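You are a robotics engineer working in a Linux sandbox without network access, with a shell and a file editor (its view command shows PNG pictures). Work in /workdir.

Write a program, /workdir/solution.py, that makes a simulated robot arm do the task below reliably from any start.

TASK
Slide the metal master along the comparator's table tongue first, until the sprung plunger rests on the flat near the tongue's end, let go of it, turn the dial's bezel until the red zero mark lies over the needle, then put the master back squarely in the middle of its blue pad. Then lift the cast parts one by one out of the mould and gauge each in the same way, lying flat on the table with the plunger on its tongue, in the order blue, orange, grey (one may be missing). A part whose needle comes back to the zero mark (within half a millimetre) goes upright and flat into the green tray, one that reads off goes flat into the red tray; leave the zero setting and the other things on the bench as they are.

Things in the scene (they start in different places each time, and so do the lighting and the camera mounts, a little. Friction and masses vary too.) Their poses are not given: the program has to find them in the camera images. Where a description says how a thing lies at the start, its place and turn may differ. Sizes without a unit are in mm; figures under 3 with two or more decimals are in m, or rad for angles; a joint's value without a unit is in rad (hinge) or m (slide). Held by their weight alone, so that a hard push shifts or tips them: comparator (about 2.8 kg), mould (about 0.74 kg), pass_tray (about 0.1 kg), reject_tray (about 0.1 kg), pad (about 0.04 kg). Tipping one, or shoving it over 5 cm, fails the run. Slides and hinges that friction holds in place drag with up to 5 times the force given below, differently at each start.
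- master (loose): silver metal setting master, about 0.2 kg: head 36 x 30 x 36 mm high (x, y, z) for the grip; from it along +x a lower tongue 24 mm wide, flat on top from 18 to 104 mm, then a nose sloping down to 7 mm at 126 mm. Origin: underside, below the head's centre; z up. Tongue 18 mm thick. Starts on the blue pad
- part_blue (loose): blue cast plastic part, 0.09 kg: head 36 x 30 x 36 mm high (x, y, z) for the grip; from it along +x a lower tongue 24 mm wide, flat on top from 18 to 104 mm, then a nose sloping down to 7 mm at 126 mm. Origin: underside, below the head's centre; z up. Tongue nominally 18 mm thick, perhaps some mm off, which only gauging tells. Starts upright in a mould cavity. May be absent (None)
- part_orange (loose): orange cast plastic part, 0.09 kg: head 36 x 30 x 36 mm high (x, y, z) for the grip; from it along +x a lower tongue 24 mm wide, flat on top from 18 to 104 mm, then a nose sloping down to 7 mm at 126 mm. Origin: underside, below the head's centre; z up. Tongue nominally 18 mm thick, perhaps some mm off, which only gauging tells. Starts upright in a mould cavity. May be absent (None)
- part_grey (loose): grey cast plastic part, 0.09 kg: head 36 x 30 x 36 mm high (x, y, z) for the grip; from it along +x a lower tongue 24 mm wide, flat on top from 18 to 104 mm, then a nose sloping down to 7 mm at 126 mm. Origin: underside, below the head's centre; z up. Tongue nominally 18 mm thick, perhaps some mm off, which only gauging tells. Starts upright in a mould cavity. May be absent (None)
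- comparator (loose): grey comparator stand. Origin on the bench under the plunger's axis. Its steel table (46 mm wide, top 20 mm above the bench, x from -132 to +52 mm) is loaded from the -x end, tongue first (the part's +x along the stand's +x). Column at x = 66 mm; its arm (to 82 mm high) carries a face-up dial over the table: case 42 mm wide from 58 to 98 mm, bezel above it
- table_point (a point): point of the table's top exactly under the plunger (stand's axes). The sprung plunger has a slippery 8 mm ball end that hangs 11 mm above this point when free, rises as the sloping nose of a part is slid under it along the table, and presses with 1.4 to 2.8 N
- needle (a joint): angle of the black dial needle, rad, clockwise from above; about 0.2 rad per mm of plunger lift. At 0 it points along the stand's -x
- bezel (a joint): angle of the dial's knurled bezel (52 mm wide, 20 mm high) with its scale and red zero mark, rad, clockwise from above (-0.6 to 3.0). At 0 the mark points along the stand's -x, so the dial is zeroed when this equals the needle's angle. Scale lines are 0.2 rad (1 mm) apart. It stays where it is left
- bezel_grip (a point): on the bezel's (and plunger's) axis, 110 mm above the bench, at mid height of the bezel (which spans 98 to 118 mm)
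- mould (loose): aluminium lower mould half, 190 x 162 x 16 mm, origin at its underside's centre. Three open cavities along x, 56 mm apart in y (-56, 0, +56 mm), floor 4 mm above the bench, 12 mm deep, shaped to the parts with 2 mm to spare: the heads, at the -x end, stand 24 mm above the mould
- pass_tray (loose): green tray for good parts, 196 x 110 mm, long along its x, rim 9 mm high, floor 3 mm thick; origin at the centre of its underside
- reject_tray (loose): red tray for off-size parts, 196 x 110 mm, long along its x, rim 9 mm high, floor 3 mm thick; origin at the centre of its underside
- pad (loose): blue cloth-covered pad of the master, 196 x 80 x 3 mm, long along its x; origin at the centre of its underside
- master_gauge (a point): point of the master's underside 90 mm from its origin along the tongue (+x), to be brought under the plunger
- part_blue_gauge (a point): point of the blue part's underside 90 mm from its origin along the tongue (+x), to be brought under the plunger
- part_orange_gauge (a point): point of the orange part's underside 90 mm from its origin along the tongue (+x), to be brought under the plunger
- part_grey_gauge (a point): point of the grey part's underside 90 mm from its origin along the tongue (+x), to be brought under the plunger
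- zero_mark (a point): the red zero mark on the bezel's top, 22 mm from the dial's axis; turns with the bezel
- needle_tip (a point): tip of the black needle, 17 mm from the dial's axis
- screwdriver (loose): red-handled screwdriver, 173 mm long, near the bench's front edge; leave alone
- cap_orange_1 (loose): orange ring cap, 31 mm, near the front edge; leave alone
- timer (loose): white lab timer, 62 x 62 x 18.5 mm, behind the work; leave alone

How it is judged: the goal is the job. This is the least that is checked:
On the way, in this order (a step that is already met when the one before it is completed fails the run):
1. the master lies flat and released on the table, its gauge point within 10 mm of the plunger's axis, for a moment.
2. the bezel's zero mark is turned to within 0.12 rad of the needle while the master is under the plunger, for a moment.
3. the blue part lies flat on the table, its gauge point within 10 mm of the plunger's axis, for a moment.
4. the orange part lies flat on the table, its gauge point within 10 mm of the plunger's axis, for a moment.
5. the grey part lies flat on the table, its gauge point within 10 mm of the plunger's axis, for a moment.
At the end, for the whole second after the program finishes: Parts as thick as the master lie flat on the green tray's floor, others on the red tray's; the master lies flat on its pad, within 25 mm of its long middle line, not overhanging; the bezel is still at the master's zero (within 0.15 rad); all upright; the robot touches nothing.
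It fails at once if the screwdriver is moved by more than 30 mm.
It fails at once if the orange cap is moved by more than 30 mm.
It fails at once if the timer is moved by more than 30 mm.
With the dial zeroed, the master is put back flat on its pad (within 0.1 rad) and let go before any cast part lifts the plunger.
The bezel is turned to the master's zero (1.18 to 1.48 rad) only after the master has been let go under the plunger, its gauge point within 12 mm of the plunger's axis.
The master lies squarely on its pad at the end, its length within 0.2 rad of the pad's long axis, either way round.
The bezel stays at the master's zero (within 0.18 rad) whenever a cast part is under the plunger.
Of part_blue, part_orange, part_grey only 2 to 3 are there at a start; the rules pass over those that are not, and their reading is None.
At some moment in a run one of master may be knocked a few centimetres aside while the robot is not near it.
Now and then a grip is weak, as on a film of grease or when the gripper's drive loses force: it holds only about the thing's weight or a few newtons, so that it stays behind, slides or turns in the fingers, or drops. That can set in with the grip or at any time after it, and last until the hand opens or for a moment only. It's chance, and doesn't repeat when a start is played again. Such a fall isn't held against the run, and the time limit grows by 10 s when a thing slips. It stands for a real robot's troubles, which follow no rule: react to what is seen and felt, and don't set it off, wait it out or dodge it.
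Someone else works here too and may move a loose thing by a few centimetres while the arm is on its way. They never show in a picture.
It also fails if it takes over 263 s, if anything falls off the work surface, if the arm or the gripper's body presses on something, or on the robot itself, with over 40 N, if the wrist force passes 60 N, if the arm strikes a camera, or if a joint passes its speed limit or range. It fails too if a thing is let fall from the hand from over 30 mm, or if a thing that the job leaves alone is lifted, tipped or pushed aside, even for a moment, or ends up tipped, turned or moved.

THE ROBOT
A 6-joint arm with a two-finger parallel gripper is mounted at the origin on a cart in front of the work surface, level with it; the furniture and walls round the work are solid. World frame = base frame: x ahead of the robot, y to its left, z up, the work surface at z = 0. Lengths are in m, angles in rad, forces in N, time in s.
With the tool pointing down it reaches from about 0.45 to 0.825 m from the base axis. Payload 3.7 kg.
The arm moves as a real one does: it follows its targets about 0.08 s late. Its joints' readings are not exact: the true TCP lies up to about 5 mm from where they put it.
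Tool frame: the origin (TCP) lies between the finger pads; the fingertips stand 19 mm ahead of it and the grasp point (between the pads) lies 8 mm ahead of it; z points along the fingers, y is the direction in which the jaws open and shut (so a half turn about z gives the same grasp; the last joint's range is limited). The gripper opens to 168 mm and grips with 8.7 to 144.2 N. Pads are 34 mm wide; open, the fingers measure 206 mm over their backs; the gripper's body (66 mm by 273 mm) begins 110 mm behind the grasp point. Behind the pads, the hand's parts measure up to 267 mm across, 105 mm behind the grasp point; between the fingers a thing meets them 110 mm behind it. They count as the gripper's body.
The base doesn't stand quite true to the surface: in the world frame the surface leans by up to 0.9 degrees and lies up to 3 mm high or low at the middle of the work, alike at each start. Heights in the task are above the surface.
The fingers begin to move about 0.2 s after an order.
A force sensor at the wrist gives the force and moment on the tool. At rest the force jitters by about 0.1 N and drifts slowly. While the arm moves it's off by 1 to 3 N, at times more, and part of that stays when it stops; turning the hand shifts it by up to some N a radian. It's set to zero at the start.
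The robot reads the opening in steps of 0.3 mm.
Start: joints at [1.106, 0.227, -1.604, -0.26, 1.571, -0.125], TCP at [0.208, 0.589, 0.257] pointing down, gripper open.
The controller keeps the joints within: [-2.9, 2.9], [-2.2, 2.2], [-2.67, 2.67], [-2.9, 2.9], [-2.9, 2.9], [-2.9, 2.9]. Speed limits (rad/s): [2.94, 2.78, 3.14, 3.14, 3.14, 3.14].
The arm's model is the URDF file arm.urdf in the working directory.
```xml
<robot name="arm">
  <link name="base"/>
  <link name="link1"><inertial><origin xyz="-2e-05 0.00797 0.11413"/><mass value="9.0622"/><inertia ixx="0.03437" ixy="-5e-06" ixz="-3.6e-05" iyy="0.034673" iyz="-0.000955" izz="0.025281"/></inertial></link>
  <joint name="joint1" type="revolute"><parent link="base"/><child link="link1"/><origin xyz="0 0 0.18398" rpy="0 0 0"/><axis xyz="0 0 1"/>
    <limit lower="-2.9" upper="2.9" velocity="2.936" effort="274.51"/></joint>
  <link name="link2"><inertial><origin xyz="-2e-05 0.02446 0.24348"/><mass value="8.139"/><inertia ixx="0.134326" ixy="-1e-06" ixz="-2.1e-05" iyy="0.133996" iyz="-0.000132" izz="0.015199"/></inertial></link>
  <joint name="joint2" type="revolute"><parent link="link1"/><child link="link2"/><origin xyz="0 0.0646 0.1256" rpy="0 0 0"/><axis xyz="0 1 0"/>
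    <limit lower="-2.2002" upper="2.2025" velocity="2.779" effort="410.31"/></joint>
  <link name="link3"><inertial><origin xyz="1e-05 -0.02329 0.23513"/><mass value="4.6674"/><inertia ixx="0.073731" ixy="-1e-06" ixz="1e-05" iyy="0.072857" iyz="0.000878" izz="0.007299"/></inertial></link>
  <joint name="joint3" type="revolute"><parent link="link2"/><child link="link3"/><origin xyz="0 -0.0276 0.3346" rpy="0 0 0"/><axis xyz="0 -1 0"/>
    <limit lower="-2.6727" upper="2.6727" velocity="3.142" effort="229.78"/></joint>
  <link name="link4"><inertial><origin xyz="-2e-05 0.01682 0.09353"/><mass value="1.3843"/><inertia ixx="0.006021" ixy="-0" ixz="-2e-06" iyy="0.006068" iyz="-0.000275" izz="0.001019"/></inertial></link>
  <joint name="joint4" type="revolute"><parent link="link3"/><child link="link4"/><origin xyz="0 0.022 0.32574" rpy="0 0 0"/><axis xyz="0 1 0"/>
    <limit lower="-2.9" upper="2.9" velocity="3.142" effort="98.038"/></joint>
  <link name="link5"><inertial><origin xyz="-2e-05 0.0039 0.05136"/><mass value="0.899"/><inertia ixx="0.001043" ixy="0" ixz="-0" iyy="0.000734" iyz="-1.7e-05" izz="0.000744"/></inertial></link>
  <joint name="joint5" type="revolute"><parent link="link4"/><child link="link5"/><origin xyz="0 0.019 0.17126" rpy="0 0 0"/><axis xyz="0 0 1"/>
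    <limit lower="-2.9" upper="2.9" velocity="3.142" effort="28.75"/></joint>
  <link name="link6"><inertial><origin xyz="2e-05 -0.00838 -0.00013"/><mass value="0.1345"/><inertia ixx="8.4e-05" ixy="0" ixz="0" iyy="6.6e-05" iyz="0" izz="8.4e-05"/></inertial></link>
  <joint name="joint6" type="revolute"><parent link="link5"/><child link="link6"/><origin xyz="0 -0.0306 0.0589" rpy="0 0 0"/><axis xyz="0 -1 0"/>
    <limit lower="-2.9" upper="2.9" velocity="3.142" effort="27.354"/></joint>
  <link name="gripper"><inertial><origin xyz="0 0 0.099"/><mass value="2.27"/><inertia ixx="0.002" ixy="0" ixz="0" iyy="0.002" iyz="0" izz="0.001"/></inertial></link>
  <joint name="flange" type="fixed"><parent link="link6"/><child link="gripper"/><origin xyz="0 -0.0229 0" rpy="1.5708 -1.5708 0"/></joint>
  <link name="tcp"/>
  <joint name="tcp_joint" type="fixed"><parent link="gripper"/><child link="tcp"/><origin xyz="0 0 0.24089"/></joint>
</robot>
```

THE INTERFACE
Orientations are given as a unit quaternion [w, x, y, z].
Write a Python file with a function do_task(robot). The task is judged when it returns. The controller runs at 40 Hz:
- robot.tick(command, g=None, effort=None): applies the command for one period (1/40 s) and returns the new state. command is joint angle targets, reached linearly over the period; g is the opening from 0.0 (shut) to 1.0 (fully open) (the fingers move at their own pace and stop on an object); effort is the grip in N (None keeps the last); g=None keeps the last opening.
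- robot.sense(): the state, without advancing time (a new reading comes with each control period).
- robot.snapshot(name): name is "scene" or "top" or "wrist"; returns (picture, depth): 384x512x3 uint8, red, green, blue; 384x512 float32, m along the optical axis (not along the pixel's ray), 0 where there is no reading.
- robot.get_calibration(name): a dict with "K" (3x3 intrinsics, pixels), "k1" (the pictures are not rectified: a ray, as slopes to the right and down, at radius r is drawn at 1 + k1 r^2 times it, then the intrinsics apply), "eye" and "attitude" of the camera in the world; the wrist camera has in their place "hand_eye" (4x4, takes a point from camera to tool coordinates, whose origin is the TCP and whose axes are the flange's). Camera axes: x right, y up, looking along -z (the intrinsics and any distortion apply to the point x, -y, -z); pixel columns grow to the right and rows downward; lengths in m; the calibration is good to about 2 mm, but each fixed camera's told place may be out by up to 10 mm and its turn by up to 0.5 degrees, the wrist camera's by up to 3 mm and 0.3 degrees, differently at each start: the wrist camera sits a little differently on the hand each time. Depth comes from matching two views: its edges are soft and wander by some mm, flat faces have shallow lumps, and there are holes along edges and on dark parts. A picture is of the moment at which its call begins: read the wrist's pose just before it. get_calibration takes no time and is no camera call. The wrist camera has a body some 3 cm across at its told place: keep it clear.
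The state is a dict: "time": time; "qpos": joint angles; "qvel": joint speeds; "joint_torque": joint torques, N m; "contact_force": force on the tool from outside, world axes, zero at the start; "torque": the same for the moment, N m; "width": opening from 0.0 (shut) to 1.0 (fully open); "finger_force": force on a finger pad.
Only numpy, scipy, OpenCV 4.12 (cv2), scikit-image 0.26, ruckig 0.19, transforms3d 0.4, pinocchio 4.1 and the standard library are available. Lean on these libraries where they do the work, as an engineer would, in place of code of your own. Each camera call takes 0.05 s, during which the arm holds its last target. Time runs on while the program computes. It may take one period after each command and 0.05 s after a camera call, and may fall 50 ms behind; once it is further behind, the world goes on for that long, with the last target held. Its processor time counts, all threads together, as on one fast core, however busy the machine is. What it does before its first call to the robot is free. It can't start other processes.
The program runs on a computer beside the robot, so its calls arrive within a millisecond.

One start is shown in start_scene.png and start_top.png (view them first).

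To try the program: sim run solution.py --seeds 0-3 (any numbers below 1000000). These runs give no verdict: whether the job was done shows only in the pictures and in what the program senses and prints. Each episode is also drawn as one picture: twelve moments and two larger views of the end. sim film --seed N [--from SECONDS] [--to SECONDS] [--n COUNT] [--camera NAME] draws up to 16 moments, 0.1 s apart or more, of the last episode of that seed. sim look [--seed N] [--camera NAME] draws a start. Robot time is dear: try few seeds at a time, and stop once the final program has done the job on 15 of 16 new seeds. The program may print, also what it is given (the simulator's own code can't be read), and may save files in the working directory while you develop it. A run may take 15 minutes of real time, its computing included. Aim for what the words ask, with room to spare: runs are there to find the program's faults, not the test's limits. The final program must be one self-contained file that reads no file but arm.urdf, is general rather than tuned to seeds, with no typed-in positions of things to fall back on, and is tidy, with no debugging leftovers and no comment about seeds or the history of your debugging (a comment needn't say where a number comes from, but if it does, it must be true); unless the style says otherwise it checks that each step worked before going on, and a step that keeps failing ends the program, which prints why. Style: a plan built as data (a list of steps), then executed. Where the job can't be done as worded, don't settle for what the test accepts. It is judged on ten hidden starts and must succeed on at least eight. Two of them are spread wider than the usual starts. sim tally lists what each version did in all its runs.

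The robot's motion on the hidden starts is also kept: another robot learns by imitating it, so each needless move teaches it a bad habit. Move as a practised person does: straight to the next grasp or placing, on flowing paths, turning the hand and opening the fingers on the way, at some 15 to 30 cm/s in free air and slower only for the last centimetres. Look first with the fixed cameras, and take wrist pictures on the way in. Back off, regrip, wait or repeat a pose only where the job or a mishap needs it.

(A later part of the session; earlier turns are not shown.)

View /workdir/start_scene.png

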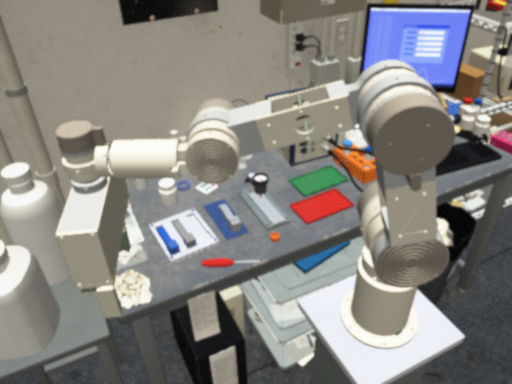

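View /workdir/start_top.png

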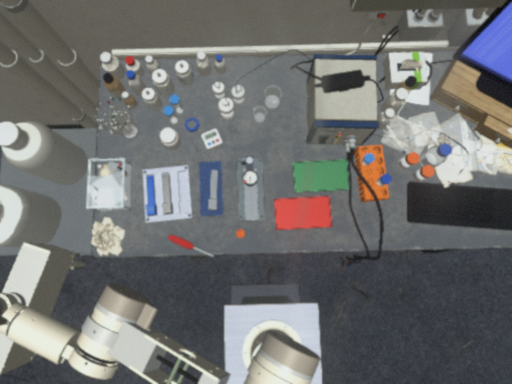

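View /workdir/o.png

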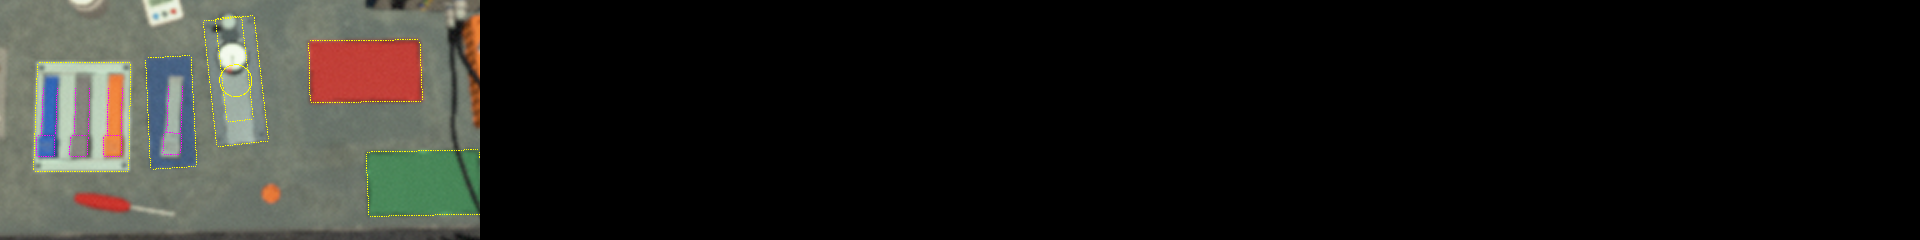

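```bash
cd /workdir; python - <<'E'
s=open('solution.py').read()
def rep(a,b):
    global s
    assert s.count(a)==1,(s.count(a),a); s=s.replace(a,b)
rep('''def match_faces(view, faces, guess, reach, turn):
    """Best placing of the faces' outlines within a shift and a turn of the guess, to a few mm."""
    step = 3 * MM
    centre = np.vstack([face.edge[:, :2] for face in faces]).mean(axis=0)
''','''def match_faces(view, faces, guess, reach, turn, centre=(0, 0)):
    """Best placing of the faces' outlines within a shift and a turn of the guess, to a few mm."""
    step, centre = max(3 * MM, 1.6 * view.grain), np.array(centre)
''')
rep('''    pose = match_faces(view, ROUGH_PART, guess, reach, turn) if reach else guess
''','''    pose = match_faces(view, ROUGH_PART, guess, reach, turn, (MIDDLE_X, 0)) if reach else guess
''')
rep('''match_faces(overhead, ROUGH_PART, guess, 40 * MM, np.pi)''','''locate_part(overhead, guess, 40 * MM, np.pi)[0]''')
rep('''fit_edges(view, ROUGH_PART, match_faces(view, ROUGH_PART, guess, 60 * MM, 0.8))[0]''','''locate_part(view, guess, 60 * MM, 0.8)[0]''')
rep('''        face, step = FACES[name][-1], 4 * MM
        xy = grid(0.6, step)[65:-65] + (0.6, 0)
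        shows = view.face_mask(view.bench, face._replace(depth=face.depth and 1.5 * face.depth), xy) > 0
''','''        face, step = DIAL_FACE if name == "comparator" else FACES[name][0], 6 * MM
        xy = grid(0.66, step)[55:-55] + (0.6, 0)
        mask = view.face_mask(view.bench, face, xy)
        shows = mask > 0
''')
rep('''        share = ndimage.gaussian_filter(shows.astype(np.float32), radius / step / 2.5) * self.in_reach(xy)
''','''        share = -ndimage.gaussian_laplace(shows.astype(np.float32), radius / step / 1.8) * self.in_reach(xy)
''')
rep('''        mask = view.face_mask(view.bench, face, xy)
        shows = mask > 0
''','''        shows = view.face_mask(view.bench, face, xy) > 0
''')
rep('''            turn = np.pi if name == "comparator" else np.pi / 2
            pose, agreement = locate_fixture(view, name, frame(*spot), 36 * MM, turn)
            if agreement > 0.5:''','''            reach, turn = (12 * MM, np.pi) if name == "comparator" else (40 * MM, np.pi / 2)
            pose, agreement = locate_fixture(view, name, frame(*spot), reach, turn)
            if agreement > 0.6:''')
rep('''ROUGH_PART = part''','''DIAL_FACE = Face(circle(26), 110 * MM, 6 * MM)
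ROUGH_PART = part''')
open('solution.py','w').write(s)
E
OMP_NUM_THREADS=1 python dev/sv.py
```

View /workdir/o.png

```text
0.31 c:0.75 m:0.94 p:1.00 g:1.00 r:1.00 ['blue', 'grey', 'orange'] [ 0.642 -0.034] 0.337 28768
0.32 c:0.77 m:0.88 p:1.00 g:1.00 r:1.00 ['blue', 'grey', 'orange'] [0.556 0.054] 0.329 29837
0.34 c:0.74 m:0.97 p:1.00 g:0.96 r:1.00 ['blue', 'grey', 'orange'] [0.598 0.101] 0.323 30751
0.32 c:0.76 m:0.93 p:1.00 g:0.99 r:0.96 ['blue', 'grey', 'orange'] [ 0.581 -0.025] 0.335 30086
0.29 c:0.74 m:0.97 p:1.00 g:1.00 r:1.00 ['grey', 'orange'] [0.619 0.076] 0.328 29534
0.33 c:0.79 m:0.98 p:1.00 g:1.00 r:0.99 ['blue', 'grey', 'orange'] [ 0.625 -0.009] 0.331 29788
0.30 c:0.84 m:0.91 p:0.89 g:1.00 r:0.95 ['grey', 'orange'] [0.59  0.053] 0.328 30035
0.31 c:0.82 m:0.93 p:1.00 g:1.00 r:1.00 ['blue', 'grey'] [0.667 0.081] 0.323 30873
0.30 c:0.78 m:0.97 p:1.00 g:0.95 r:1.00 ['blue', 'orange'] [0.566 0.052] 0.318 30942
0.32 c:0.77 m:0.80 p:1.00 g:1.00 r:1.00 ['blue', 'orange'] [0.571 0.05 ] 0.328 29148
0.31 c:0.73 m:0.94 p:0.98 g:1.00 r:1.00 ['grey', 'orange'] [0.673 0.041] 0.338 29136
0.31 c:0.74 m:0.92 p:1.00 g:1.00 r:1.00 ['blue', 'orange'] [0.634 0.024] 0.329 29284
the overhead camera does not show the parts in the mould ['c:0.83', 'm:0.62', 'p:1.00', 'g:1.00', 'r:1.00']
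0.33 c:0.77 m:0.83 p:1.00 g:1.00 r:1.00 ['blue', 'orange'] [ 0.623 -0.002] 0.329 30543
0.32 c:0.68 m:0.95 p:1.00 g:0.98 r:1.00 ['blue', 'grey', 'orange'] [0.632 0.075] 0.327 30660
0.30 c:0.77 m:0.94 p:1.00 g:1.00 r:1.00 ['grey', 'orange'] [0.539 0.007] 0.329 29486
0.28 c:0.83 m:0.82 p:1.00 g:0.98 r:1.00 ['grey', 'orange'] [ 0.619 -0.027] 0.323 30365
0.31 c:0.67 m:0.94 p:0.99 g:0.95 r:0.99 ['blue', 'grey', 'orange'] [ 0.624 -0.029] 0.319 31148
0.29 c:0.71 m:0.90 p:1.00 g:0.97 r:1.00 ['grey', 'orange'] [0.568 0.063] 0.333 29286
0.29 c:0.68 m:0.94 p:0.99 g:1.00 r:1.00 ['blue', 'grey', 'orange'] [0.579 0.126] 0.336 29150
0.28 c:0.69 m:0.92 p:1.00 g:1.00 r:1.00 ['blue', 'grey', 'orange'] [ 0.631 -0.012] 0.337 28807
0.31 c:0.79 m:0.90 p:1.00 g:1.00 r:1.00 ['blue', 'grey', 'orange'] [ 0.553 -0.012] 0.326 30041
0.31 c:0.75 m:0.97 p:1.00 g:1.00 r:1.00 ['blue', 'grey', 'orange'] [0.632 0.067] 0.326 29782
0.28 c:0.74 m:0.96 p:1.00 g:1.00 r:1.00 ['blue', 'grey'] [0.595 0.067] 0.328 29394
0.28 c:0.70 m:0.93 p:1.00 g:1.00 r:1.00 ['blue', 'grey', 'orange'] [0.586 0.026] 0.323 30824
0.51 c:0.03 c:0.04 c:0.79 m:0.95 p:1.00 g:0.98 r:1.00 ['blue', 'grey', 'orange'] [0.611 0.06 ] 0.318 30713
0.28 c:0.68 m:0.94 p:1.00 g:1.00 r:1.00 ['grey', 'orange'] [0.626 0.084] 0.321 30251
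0.30 c:0.69 m:0.96 p:1.00 g:1.00 r:1.00 ['blue', 'grey', 'orange'] [0.612 0.095] 0.335 28854
0.28 c:0.78 m:0.90 p:1.00 g:1.00 r:1.00 ['blue', 'orange'] [0.648 0.078] 0.328 29451
0.31 c:0.73 m:0.90 p:1.00 g:1.00 r:1.00 ['grey', 'orange'] [0.638 0.078] 0.327 30011
0.30 c:0.80 m:0.96 p:1.00 g:1.00 r:0.97 ['blue', 'grey', 'orange'] [0.554 0.056] 0.32 30091
0.29 c:0.76 m:0.98 p:1.00 g:1.00 r:1.00 ['blue', 'grey', 'orange'] [0.671 0.013] 0.337 28935
```

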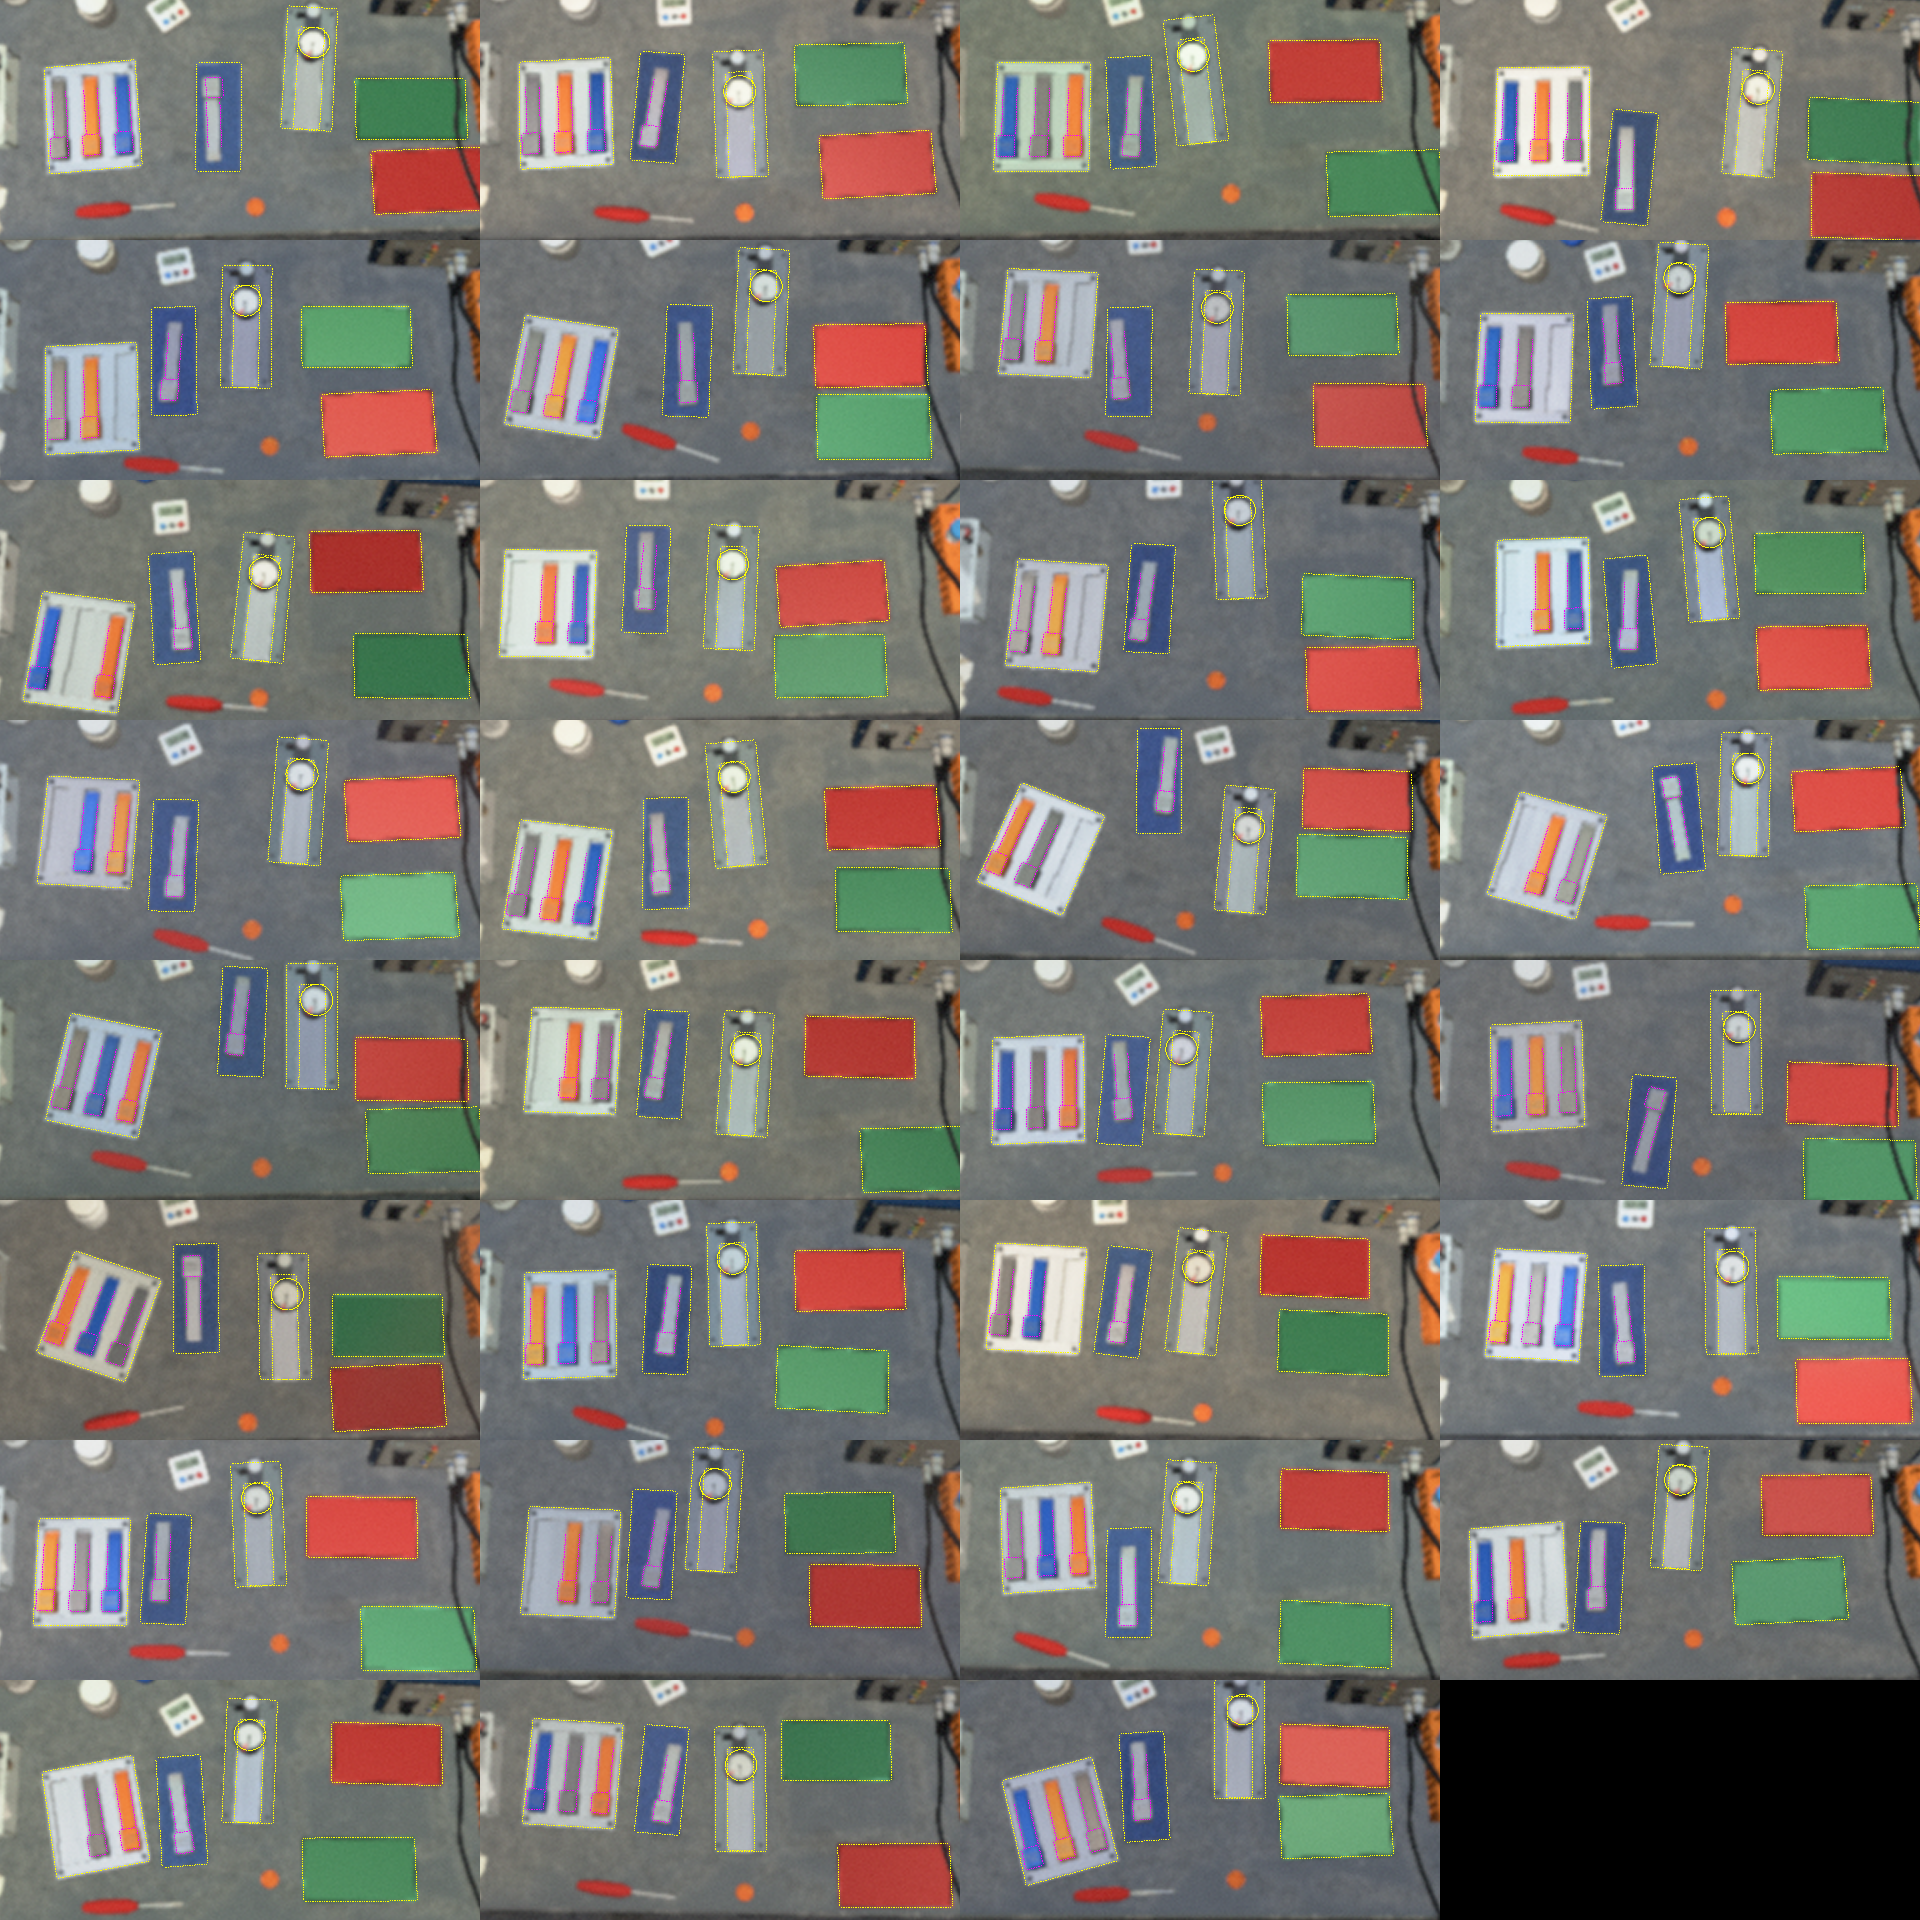

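```bash
cd /workdir; cat > dev/ed.py <<'E'
class Ed:
    def __enter__(s): s.s=open('solution.py').read(); return s
    def __call__(s,a,b):
        assert s.s.count(a)==1,(s.s.count(a),a); s.s=s.s.replace(a,b)
    def between(s,a,b,new):
        assert s.s.count(a)==1,(s.s.count(a),a); i=s.s.index(a); j=s.s.index(b,i); s.s=s.s[:i]+new+s.s[j:]
    def __exit__(s,t,*a):
        if t is None: open('solution.py','w').write(s.s)
E
PYTHONPATH=dev python - <<'E'
from ed import Ed
with Ed() as rep:
    rep('''DIAL_FACE = Face(circle(26), 110 * MM, 6 * MM)
''','''FACES_FROM_AFAR = {
    **FACES,
    "comparator": [Face(circle(26), 110 * MM, 8 * MM)] + FACES["comparator"][:2],
    "mould": [Face(rectangle(-95, 95, 81), 18 * MM, 8 * MM)],
}
''')
    rep('''def locate_fixture(view, name, guess, reach, turn):
    pose = match_faces(view, FACES[name], view.on_bench(guess), reach, turn)
    return fit_edges(view, FACES[name], pose)
''','''def locate_fixture(view, faces, guess, reach, turn):
    return fit_edges(view, faces, match_faces(view, faces, view.on_bench(guess), reach, turn))
''')
    rep('locate_fixture(view, "pad", ','locate_fixture(view, FACES["pad"], ')
    rep('locate_fixture(view, name, old','locate_fixture(view, FACES[name], old')
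    rep('''face, step = DIAL_FACE if name == "comparator" else FACES[name][0], 6 * MM''','''faces = FACES_FROM_AFAR[name]
        face, step = faces[0], 6 * MM''')
    rep.between('''        for _ in range(6):
            spot''','    def survey_mould','''        reach, turn = (12 * MM, np.pi) if name == "comparator" else (60 * MM, np.pi / 2)
        found = []
        while len(found) < 8 and not any(agreement > 0.8 for _, agreement in found):
            spot = xy[np.unravel_index(share.argmax(), share.shape)]
            share[norm(xy - spot, axis=2) < min(radius, 50 * MM)] = 0
            found.append(locate_fixture(view, faces, frame(*spot), reach, turn))
        pose, agreement = max(found, key=lambda candidate: candidate[1])
        if agreement < 0.5:
            raise Mishap(f"the overhead camera does not show the {name}")
        return pose

''')
E
sed -i "s/'%s:%.2f'%(n\[0\],r\[1\])/'%.2f'%r[1]/" dev/sv.py; OMP_NUM_THREADS=1 python dev/sv.py
cat > dev/w.py <<'E'
import sys;sys.path.insert(0,'.');sys.path.insert(0,'dev')
from sv import *
out,log=pickle.load(open('data/p1.pkl','rb'))
d=pickle.load(open(sorted(glob.glob('data/p0_*'))[3],'rb'))
j=Job(Fake(d));j.survey(None);sc=j.scene
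for s,im,cal in out[:12]:
    j.robot.d={'state':s,'wrist':im};t=time.process_time();v=j.look();r='%.3f %s '%(time.process_time()-t,sc.registered)
    print(r,to_vector(v.hand)[:4],v.bench[:3,2],v.bench[2,3])
    for n in sc.poses:
        t=time.process_time();ok=sc.track(v,n);t=time.process_time()-t
        if ok:print('   ',n,'%.3f'%t,to_vector(sc.poses[n])*1e3,'%.1f'%(sc.thickness.get(n,0)*1e3),'%.2f'%(locate_part(v,sc.poses[n])[2] if n in PARTS else fit_edges(v,FACES[n],sc.poses[n])[1]))
    t=time.process_time();print('    dial',read_dial(v,sc.poses['comparator']),time.process_time()-t)
    t=time.process_time();g=list(head_guesses(v));print('    heads',[x[:3,3] for x in g[::4]],time.process_time()-t)
E
OMP_NUM_THREADS=1 python dev/w.py
```

```text
0.33 0.90 0.98 1.00 1.00 1.00 ['blue', 'grey', 'orange'] [ 0.644 -0.034] 0.337 28767
0.32 0.86 0.92 1.00 1.00 1.00 ['blue', 'grey', 'orange'] [0.556 0.054] 0.329 29837
0.29 0.89 0.97 1.00 0.96 1.00 ['blue', 'grey', 'orange'] [0.6   0.101] 0.323 30751
0.29 0.88 0.97 1.00 0.99 0.96 ['blue', 'grey', 'orange'] [ 0.582 -0.025] 0.335 30085
0.32 0.90 0.99 1.00 1.00 1.00 ['grey', 'orange'] [0.62  0.075] 0.328 29533
0.31 0.92 0.99 1.00 1.00 0.99 ['blue', 'grey', 'orange'] [ 0.626 -0.009] 0.331 29788
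0.30 0.88 0.97 0.89 1.00 0.95 ['grey', 'orange'] [0.59  0.053] 0.328 30034
0.33 0.94 0.97 1.00 1.00 1.00 ['blue', 'grey'] [0.668 0.081] 0.323 30870
0.35 0.90 0.54 0.53 0.98 1.00 0.95 1.00 ['blue', 'orange'] [0.567 0.052] 0.318 30942
0.27 0.87 0.81 1.00 1.00 1.00 ['blue', 'orange'] [0.573 0.05 ] 0.328 29148
0.32 0.90 0.96 0.98 1.00 1.00 ['grey', 'orange'] [0.673 0.042] 0.338 29136
0.32 0.90 0.98 1.00 1.00 1.00 ['blue', 'orange'] [0.635 0.024] 0.329 29283
0.37 0.93 0.57 0.57 0.56 1.00 1.00 1.00 1.00 ['grey', 'orange'] [0.65  0.083] 0.342 30061
0.32 0.91 0.84 1.00 1.00 1.00 ['blue', 'orange'] [ 0.624 -0.002] 0.329 30542
0.32 0.88 0.99 1.00 0.98 1.00 ['blue', 'grey', 'orange'] [0.633 0.075] 0.327 30659
0.29 0.92 0.94 1.00 1.00 1.00 ['grey', 'orange'] [0.539 0.007] 0.329 29486
0.29 0.89 0.92 1.00 0.98 1.00 ['grey', 'orange'] [ 0.62  -0.027] 0.323 30363
0.32 0.88 0.96 0.99 0.95 0.99 ['blue', 'grey', 'orange'] [ 0.626 -0.029] 0.319 31148
0.30 0.89 0.92 1.00 0.97 1.00 ['grey', 'orange'] [0.57  0.063] 0.333 29286
0.32 0.87 0.96 1.00 1.00 1.00 ['blue', 'grey', 'orange'] [0.579 0.125] 0.336 29150
0.31 0.89 0.95 1.00 1.00 1.00 ['blue', 'grey', 'orange'] [ 0.633 -0.011] 0.337 28803
0.30 0.90 0.91 1.00 1.00 1.00 ['blue', 'grey', 'orange'] [ 0.554 -0.012] 0.326 30041
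0.29 0.87 0.99 1.00 1.00 1.00 ['blue', 'grey', 'orange'] [0.632 0.067] 0.326 29782
0.30 0.87 1.00 1.00 1.00 1.00 ['blue', 'grey'] [0.596 0.066] 0.328 29394
0.31 0.90 0.95 1.00 1.00 1.00 ['blue', 'grey', 'orange'] [0.586 0.025] 0.323 30824
0.27 0.87 0.99 1.00 0.98 1.00 ['blue', 'grey', 'orange'] [0.612 0.06 ] 0.318 30713
0.33 0.92 0.57 0.97 1.00 1.00 1.00 ['grey', 'orange'] [0.627 0.085] 0.321 30249
0.32 0.83 0.98 1.00 1.00 1.00 ['blue', 'grey', 'orange'] [0.612 0.095] 0.335 28854
0.30 0.87 0.97 1.00 1.00 1.00 ['blue', 'orange'] [0.648 0.078] 0.328 29451
0.33 0.89 0.94 1.00 1.00 1.00 ['grey', 'orange'] [0.639 0.077] 0.327 30008
0.34 0.94 0.98 1.00 1.00 0.97 ['blue', 'grey', 'orange'] [0.555 0.056] 0.32 30091
0.29 0.90 0.99 1.00 1.00 1.00 ['blue', 'grey', 'orange'] [0.672 0.013] 0.337 28933
0.009 True  [0.5  0.38 0.2  0.  ] [0.005 0.004 1.   ] 0.004789914880492441
    mould 0.001 [534.213 345.54    0.652  15.434  -4.042   5.132] 0.0 1.00
    pad 0.001 [456.523 194.558   1.661 -87.518  -4.042   5.132] 0.0 1.00
    grey 0.006 [482.331 288.84    4.925  16.039  -4.042   5.132] 18.2 1.00
    orange 0.006 [481.206 345.145   4.827  11.877  -4.042   5.132] 21.9 1.00
    blue 0.006 [480.063 401.171   4.555  16.955  -4.042   5.132] 17.9 1.00
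    master 0.002 [399.102 199.509   4.834  17.023  -4.042   5.132] 18.0 1.00
    dial None 0.0008509600000000672
    heads [array([0.633, 0.547, 0.048]), array([0.624, 0.525, 0.051]), array([0.617, 0.575, 0.002]), array([0.482, 0.289, 0.005]), array([0.48 , 0.402, 0.004]), array([0.482, 0.345, 0.005])] 0.017087167999999986
0.003 True  [0.48 0.36 0.12 0.  ] [0.005 0.004 1.   ] 0.004509027183818464
    mould 0.001 [535.008 344.795   0.451  15.216  -3.504   5.326] 0.0 1.00
    pad 0.002 [457.105 194.125   1.394 -89.415  -3.504   5.326] 0.0 1.00
    grey 0.007 [483.221 288.524   4.863  16.281  -3.504   5.326] 18.0 1.00
    orange 0.008 [481.572 344.862   4.589  10.704  -3.504   5.326] 22.0 1.00
    blue 0.007 [480.488 400.438   4.438  14.842  -3.504   5.326] 18.0 1.00
    master 0.002 [399.107 199.148   4.702  13.746  -4.042   5.132] 18.0 1.00
    dial None 0.0008395009999999647
    heads [array([0.625, 0.524, 0.051]), array([0.618, 0.574, 0.003]), array([0.484, 0.289, 0.005]), array([0.481, 0.345, 0.005]), array([0.481, 0.401, 0.004])] 0.013767064000000051
0.002 True  [ 0.48   0.36   0.075 -0.   ] [0.006 0.004 1.   ] 0.004643303237547193
    mould 0.001 [535.165 344.501   0.348  15.385  -3.669   5.663] 0.0 1.00
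    pad 0.001 [457.439 194.059   1.341 -89.733  -3.669   5.663] 0.0 1.00
    grey 0.007 [483.004 288.574   4.754  12.862  -3.669   5.663] 17.9 1.00
    orange 0.007 [482.093 344.419   4.568  13.317  -3.669   5.663] 21.9 1.00
    blue 0.007 [481.137 400.105   4.47   17.888  -3.669   5.663] 17.9 1.00
    master 0.001 [399.102 199.333   4.53   13.993  -4.042   5.132] 18.0 1.00
    dial None 0.000732970000000055
    heads [array([ 0.527,  0.521, -0.006]), array([0.483, 0.289, 0.005]), array([0.482, 0.345, 0.004])] 0.013210064999999993
0.003 True  [0.466 0.31  0.093 0.004] [0.005 0.004 1.   ] 0.0046798240000914615
    mould 0.001 [535.655 344.379   0.58   16.821  -3.53    5.385] 0.0 1.00
    pad 0.001 [457.619 193.791   1.532 -89.614  -3.53    5.385] 0.0 1.00
    grey 0.006 [483.469 288.16    4.926  11.317  -3.53    5.385] 18.0 1.00
    orange 0.005 [482.439 344.808   4.766  16.907  -3.53    5.385] 21.9 1.00
    blue 0.005 [481.079 399.581   4.51   19.089  -3.53    5.385] 18.0 1.00
    master 0.002 [399.11  198.833   4.779  14.703  -4.042   5.132] 18.0 1.00
    dial None 0.0006716500000001346
    heads [array([0.483, 0.344, 0.005]), array([0.484, 0.288, 0.005]), array([0.482, 0.399, 0.004]), array([0.427, 0.558, 0.   ])] 0.014588175999999953
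0.002 True  [ 0.44   0.2    0.139 -0.   ] [0.005 0.004 1.   ] 0.004950451123473357
    comparator 0.003 [ 574.491  -20.186    2.406 -100.512   -3.908    4.567] 0.0 1.00
    mould 0.002 [537.26  345.001   1.149  12.415  -3.908   4.567] 0.0 1.00
    pad 0.001 [458.652 193.218   2.101 -89.152  -3.908   4.567] 0.0 0.99
    grey 0.007 [483.746 287.906   5.517  16.217  -3.908   4.567] 18.1 1.00
    orange 0.006 [482.225 343.37    5.351  22.044  -3.908   4.567] 22.0 1.00
    blue 0.006 [481.051 399.227   5.072  16.671  -3.908   4.567] 18.1 1.00
    master 0.001 [401.265 198.068   5.121  18.699  -4.042   5.132] 18.2 1.00
    dial None 0.0007595899999999212
    heads [array([0.484, 0.288, 0.005]), array([0.482, 0.343, 0.005]), array([0.481, 0.399, 0.005]), array([0.402, 0.198, 0.005])] 0.014180416000000085
0.003 True  [0.439 0.2   0.079 0.001] [0.004 0.004 1.   ] 0.004575557382180189
    comparator 0.061 [ 574.116  -20.484    2.248 -104.267   -4.049    4.198] 0.0 0.64
    mould 0.001 [537.435 344.649   0.924  18.209  -4.049   4.198] 0.0 1.00
    pad 0.001 [458.925 192.782   1.868 -89.258  -4.049   4.198] 0.0 1.00
    grey 0.005 [484.358 287.457   5.254  14.154  -4.049   4.198] 18.0 1.00
    orange 0.005 [482.854 343.113   5.117  19.928  -4.049   4.198] 22.0 1.00
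    blue 0.005 [481.547 398.481   5.032  18.973  -4.049   4.198] 18.0 1.00
    master 0.002 [401.96  197.511   5.09   18.657  -4.042   5.132] 17.9 1.00
    dial None 0.0007004200000000349
    heads [array([0.484, 0.287, 0.005]), array([0.483, 0.343, 0.005]), array([0.483, 0.402, 0.005]), array([0.404, 0.197, 0.005])] 0.013365435000000092
0.003 True  [ 0.45  -0.039  0.1   -0.049] [0.002 0.004 1.   ] 0.005485768888329755
    comparator 0.003 [ 576.257  -21.497    4.352 -102.86    -4.483    2.135] 0.0 0.91
    pad 0.002 [460.637 191.601   3.643 -88.705  -4.483   2.135] 0.0 1.00
    green tray 0.001 [  524.764  -212.73      5.319 -1615.515    -4.483     2.135] 0.0 1.00
    red tray 0.015 [  395.559  -215.273     5.607 -1600.81     -4.483     2.135] 0.0 1.00
    master 0.002 [403.508 196.443   6.733  10.301  -4.042   5.132] 18.2 1.00
    dial (np.float64(-0.012345761578562013), np.float64(0.7069009787202569)) 0.002793671000000053
    heads [array([0.411, 0.2  , 0.006])] 0.012396844999999823
0.003 True  [ 0.5   -0.04   0.07  -0.049] [0.002 0.005 1.   ] 0.005691400365132683
    comparator 0.003 [ 576.317  -21.345    4.54  -102.442   -4.554    2.166] 0.0 0.94
    pad 0.002 [460.845 191.839   3.82  -88.571  -4.554   2.166] 0.0 1.00
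    green tray 0.001 [  524.831  -212.127     5.521 -1615.497    -4.554     2.166] 0.0 1.00
    red tray 0.001 [  397.496  -215.33      5.811 -1601.982    -4.554     2.166] 0.0 0.83
    dial (np.float64(-0.011581917189897498), np.float64(0.6969180636773084)) 0.003320331999999926
    heads [array([ 0.63 , -0.025,  0.051])] 0.014869264999999965
0.003 True  [ 0.501 -0.04   0.182 -0.   ] [0.002 0.004 1.   ] 0.005939576445720187
    comparator 0.003 [ 576.053  -20.187    4.809 -104.764   -4.419    2.117] 0.0 0.86
    mould 0.001 [537.991 343.171   3.284  12.801  -4.419   2.117] 0.0 1.00
    pad 0.001 [460.555 192.767   4.113 -89.565  -4.419   2.117] 0.0 1.00
    green tray 0.001 [  524.161  -212.78      5.77  -1612.852    -4.419     2.117] 0.0 1.00
    red tray 0.001 [  394.832  -215.657     6.057 -1601.257    -4.419     2.117] 0.0 0.95
    grey 0.005 [486.735 286.955   7.616  26.906  -4.419   2.117] 17.9 0.98
    master 0.002 [402.772 197.047   7.275  18.642  -4.042   5.132] 18.0 1.00
    dial None 0.0021661509999999495
    heads [array([ 0.634, -0.026,  0.052]), array([ 0.523, -0.258,  0.075]), array([0.409, 0.197, 0.007])] 0.013050205000000314
0.002 True  [ 0.589 -0.04   0.169  0.799] [0.005 0.007 1.   ] 0.00808140688804102
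    comparator 0.003 [ 575.232  -19.956    5.198 -102.423   -6.794    5.249] 0.0 0.91
    pad 0.001 [460.437 192.71    4.355 -89.016  -6.794   5.249] 0.0 1.00
    master 0.003 [403.013 196.994   7.616  20.888  -4.042   5.132] 17.9 1.00
    dial None 0.003586211000000006
    heads [array([0.409, 0.189, 0.007]), array([ 0.63 , -0.025,  0.052])] 0.013910915000000301
0.003 True  [ 0.59  -0.04   0.151  0.001] [0.002 0.004 1.   ] 0.006548800388389902
    comparator 0.003 [576.232 -20.125   5.204 -97.438  -4.492   2.491] 0.0 0.91
    pad 0.001 [461.089 193.038   4.533 -88.38   -4.492   2.491] 0.0 1.00
    green tray 0.001 [  525.071  -212.614     6.196 -1615.106    -4.492     2.491] 0.0 1.00
    dial None 0.0029435420000001322
    heads [array([ 0.63 , -0.024,  0.052])] 0.012743435000000414
0.002 True  [ 0.501 -0.151  0.121 -1.571] [-0.004  0.008  1.   ] 0.0031939714725628034
    green tray 0.001 [  526.568  -215.006     6.993 -1615.586    -7.931    -3.976] 0.0 1.00
    red tray 0.001 [  396.776  -217.483     6.496 -1598.696    -7.931    -3.976] 0.0 0.95
    dial None 0.0008220599999999578
    heads [array([ 0.637, -0.339,  0.05 ])] 0.012834274999999895
```

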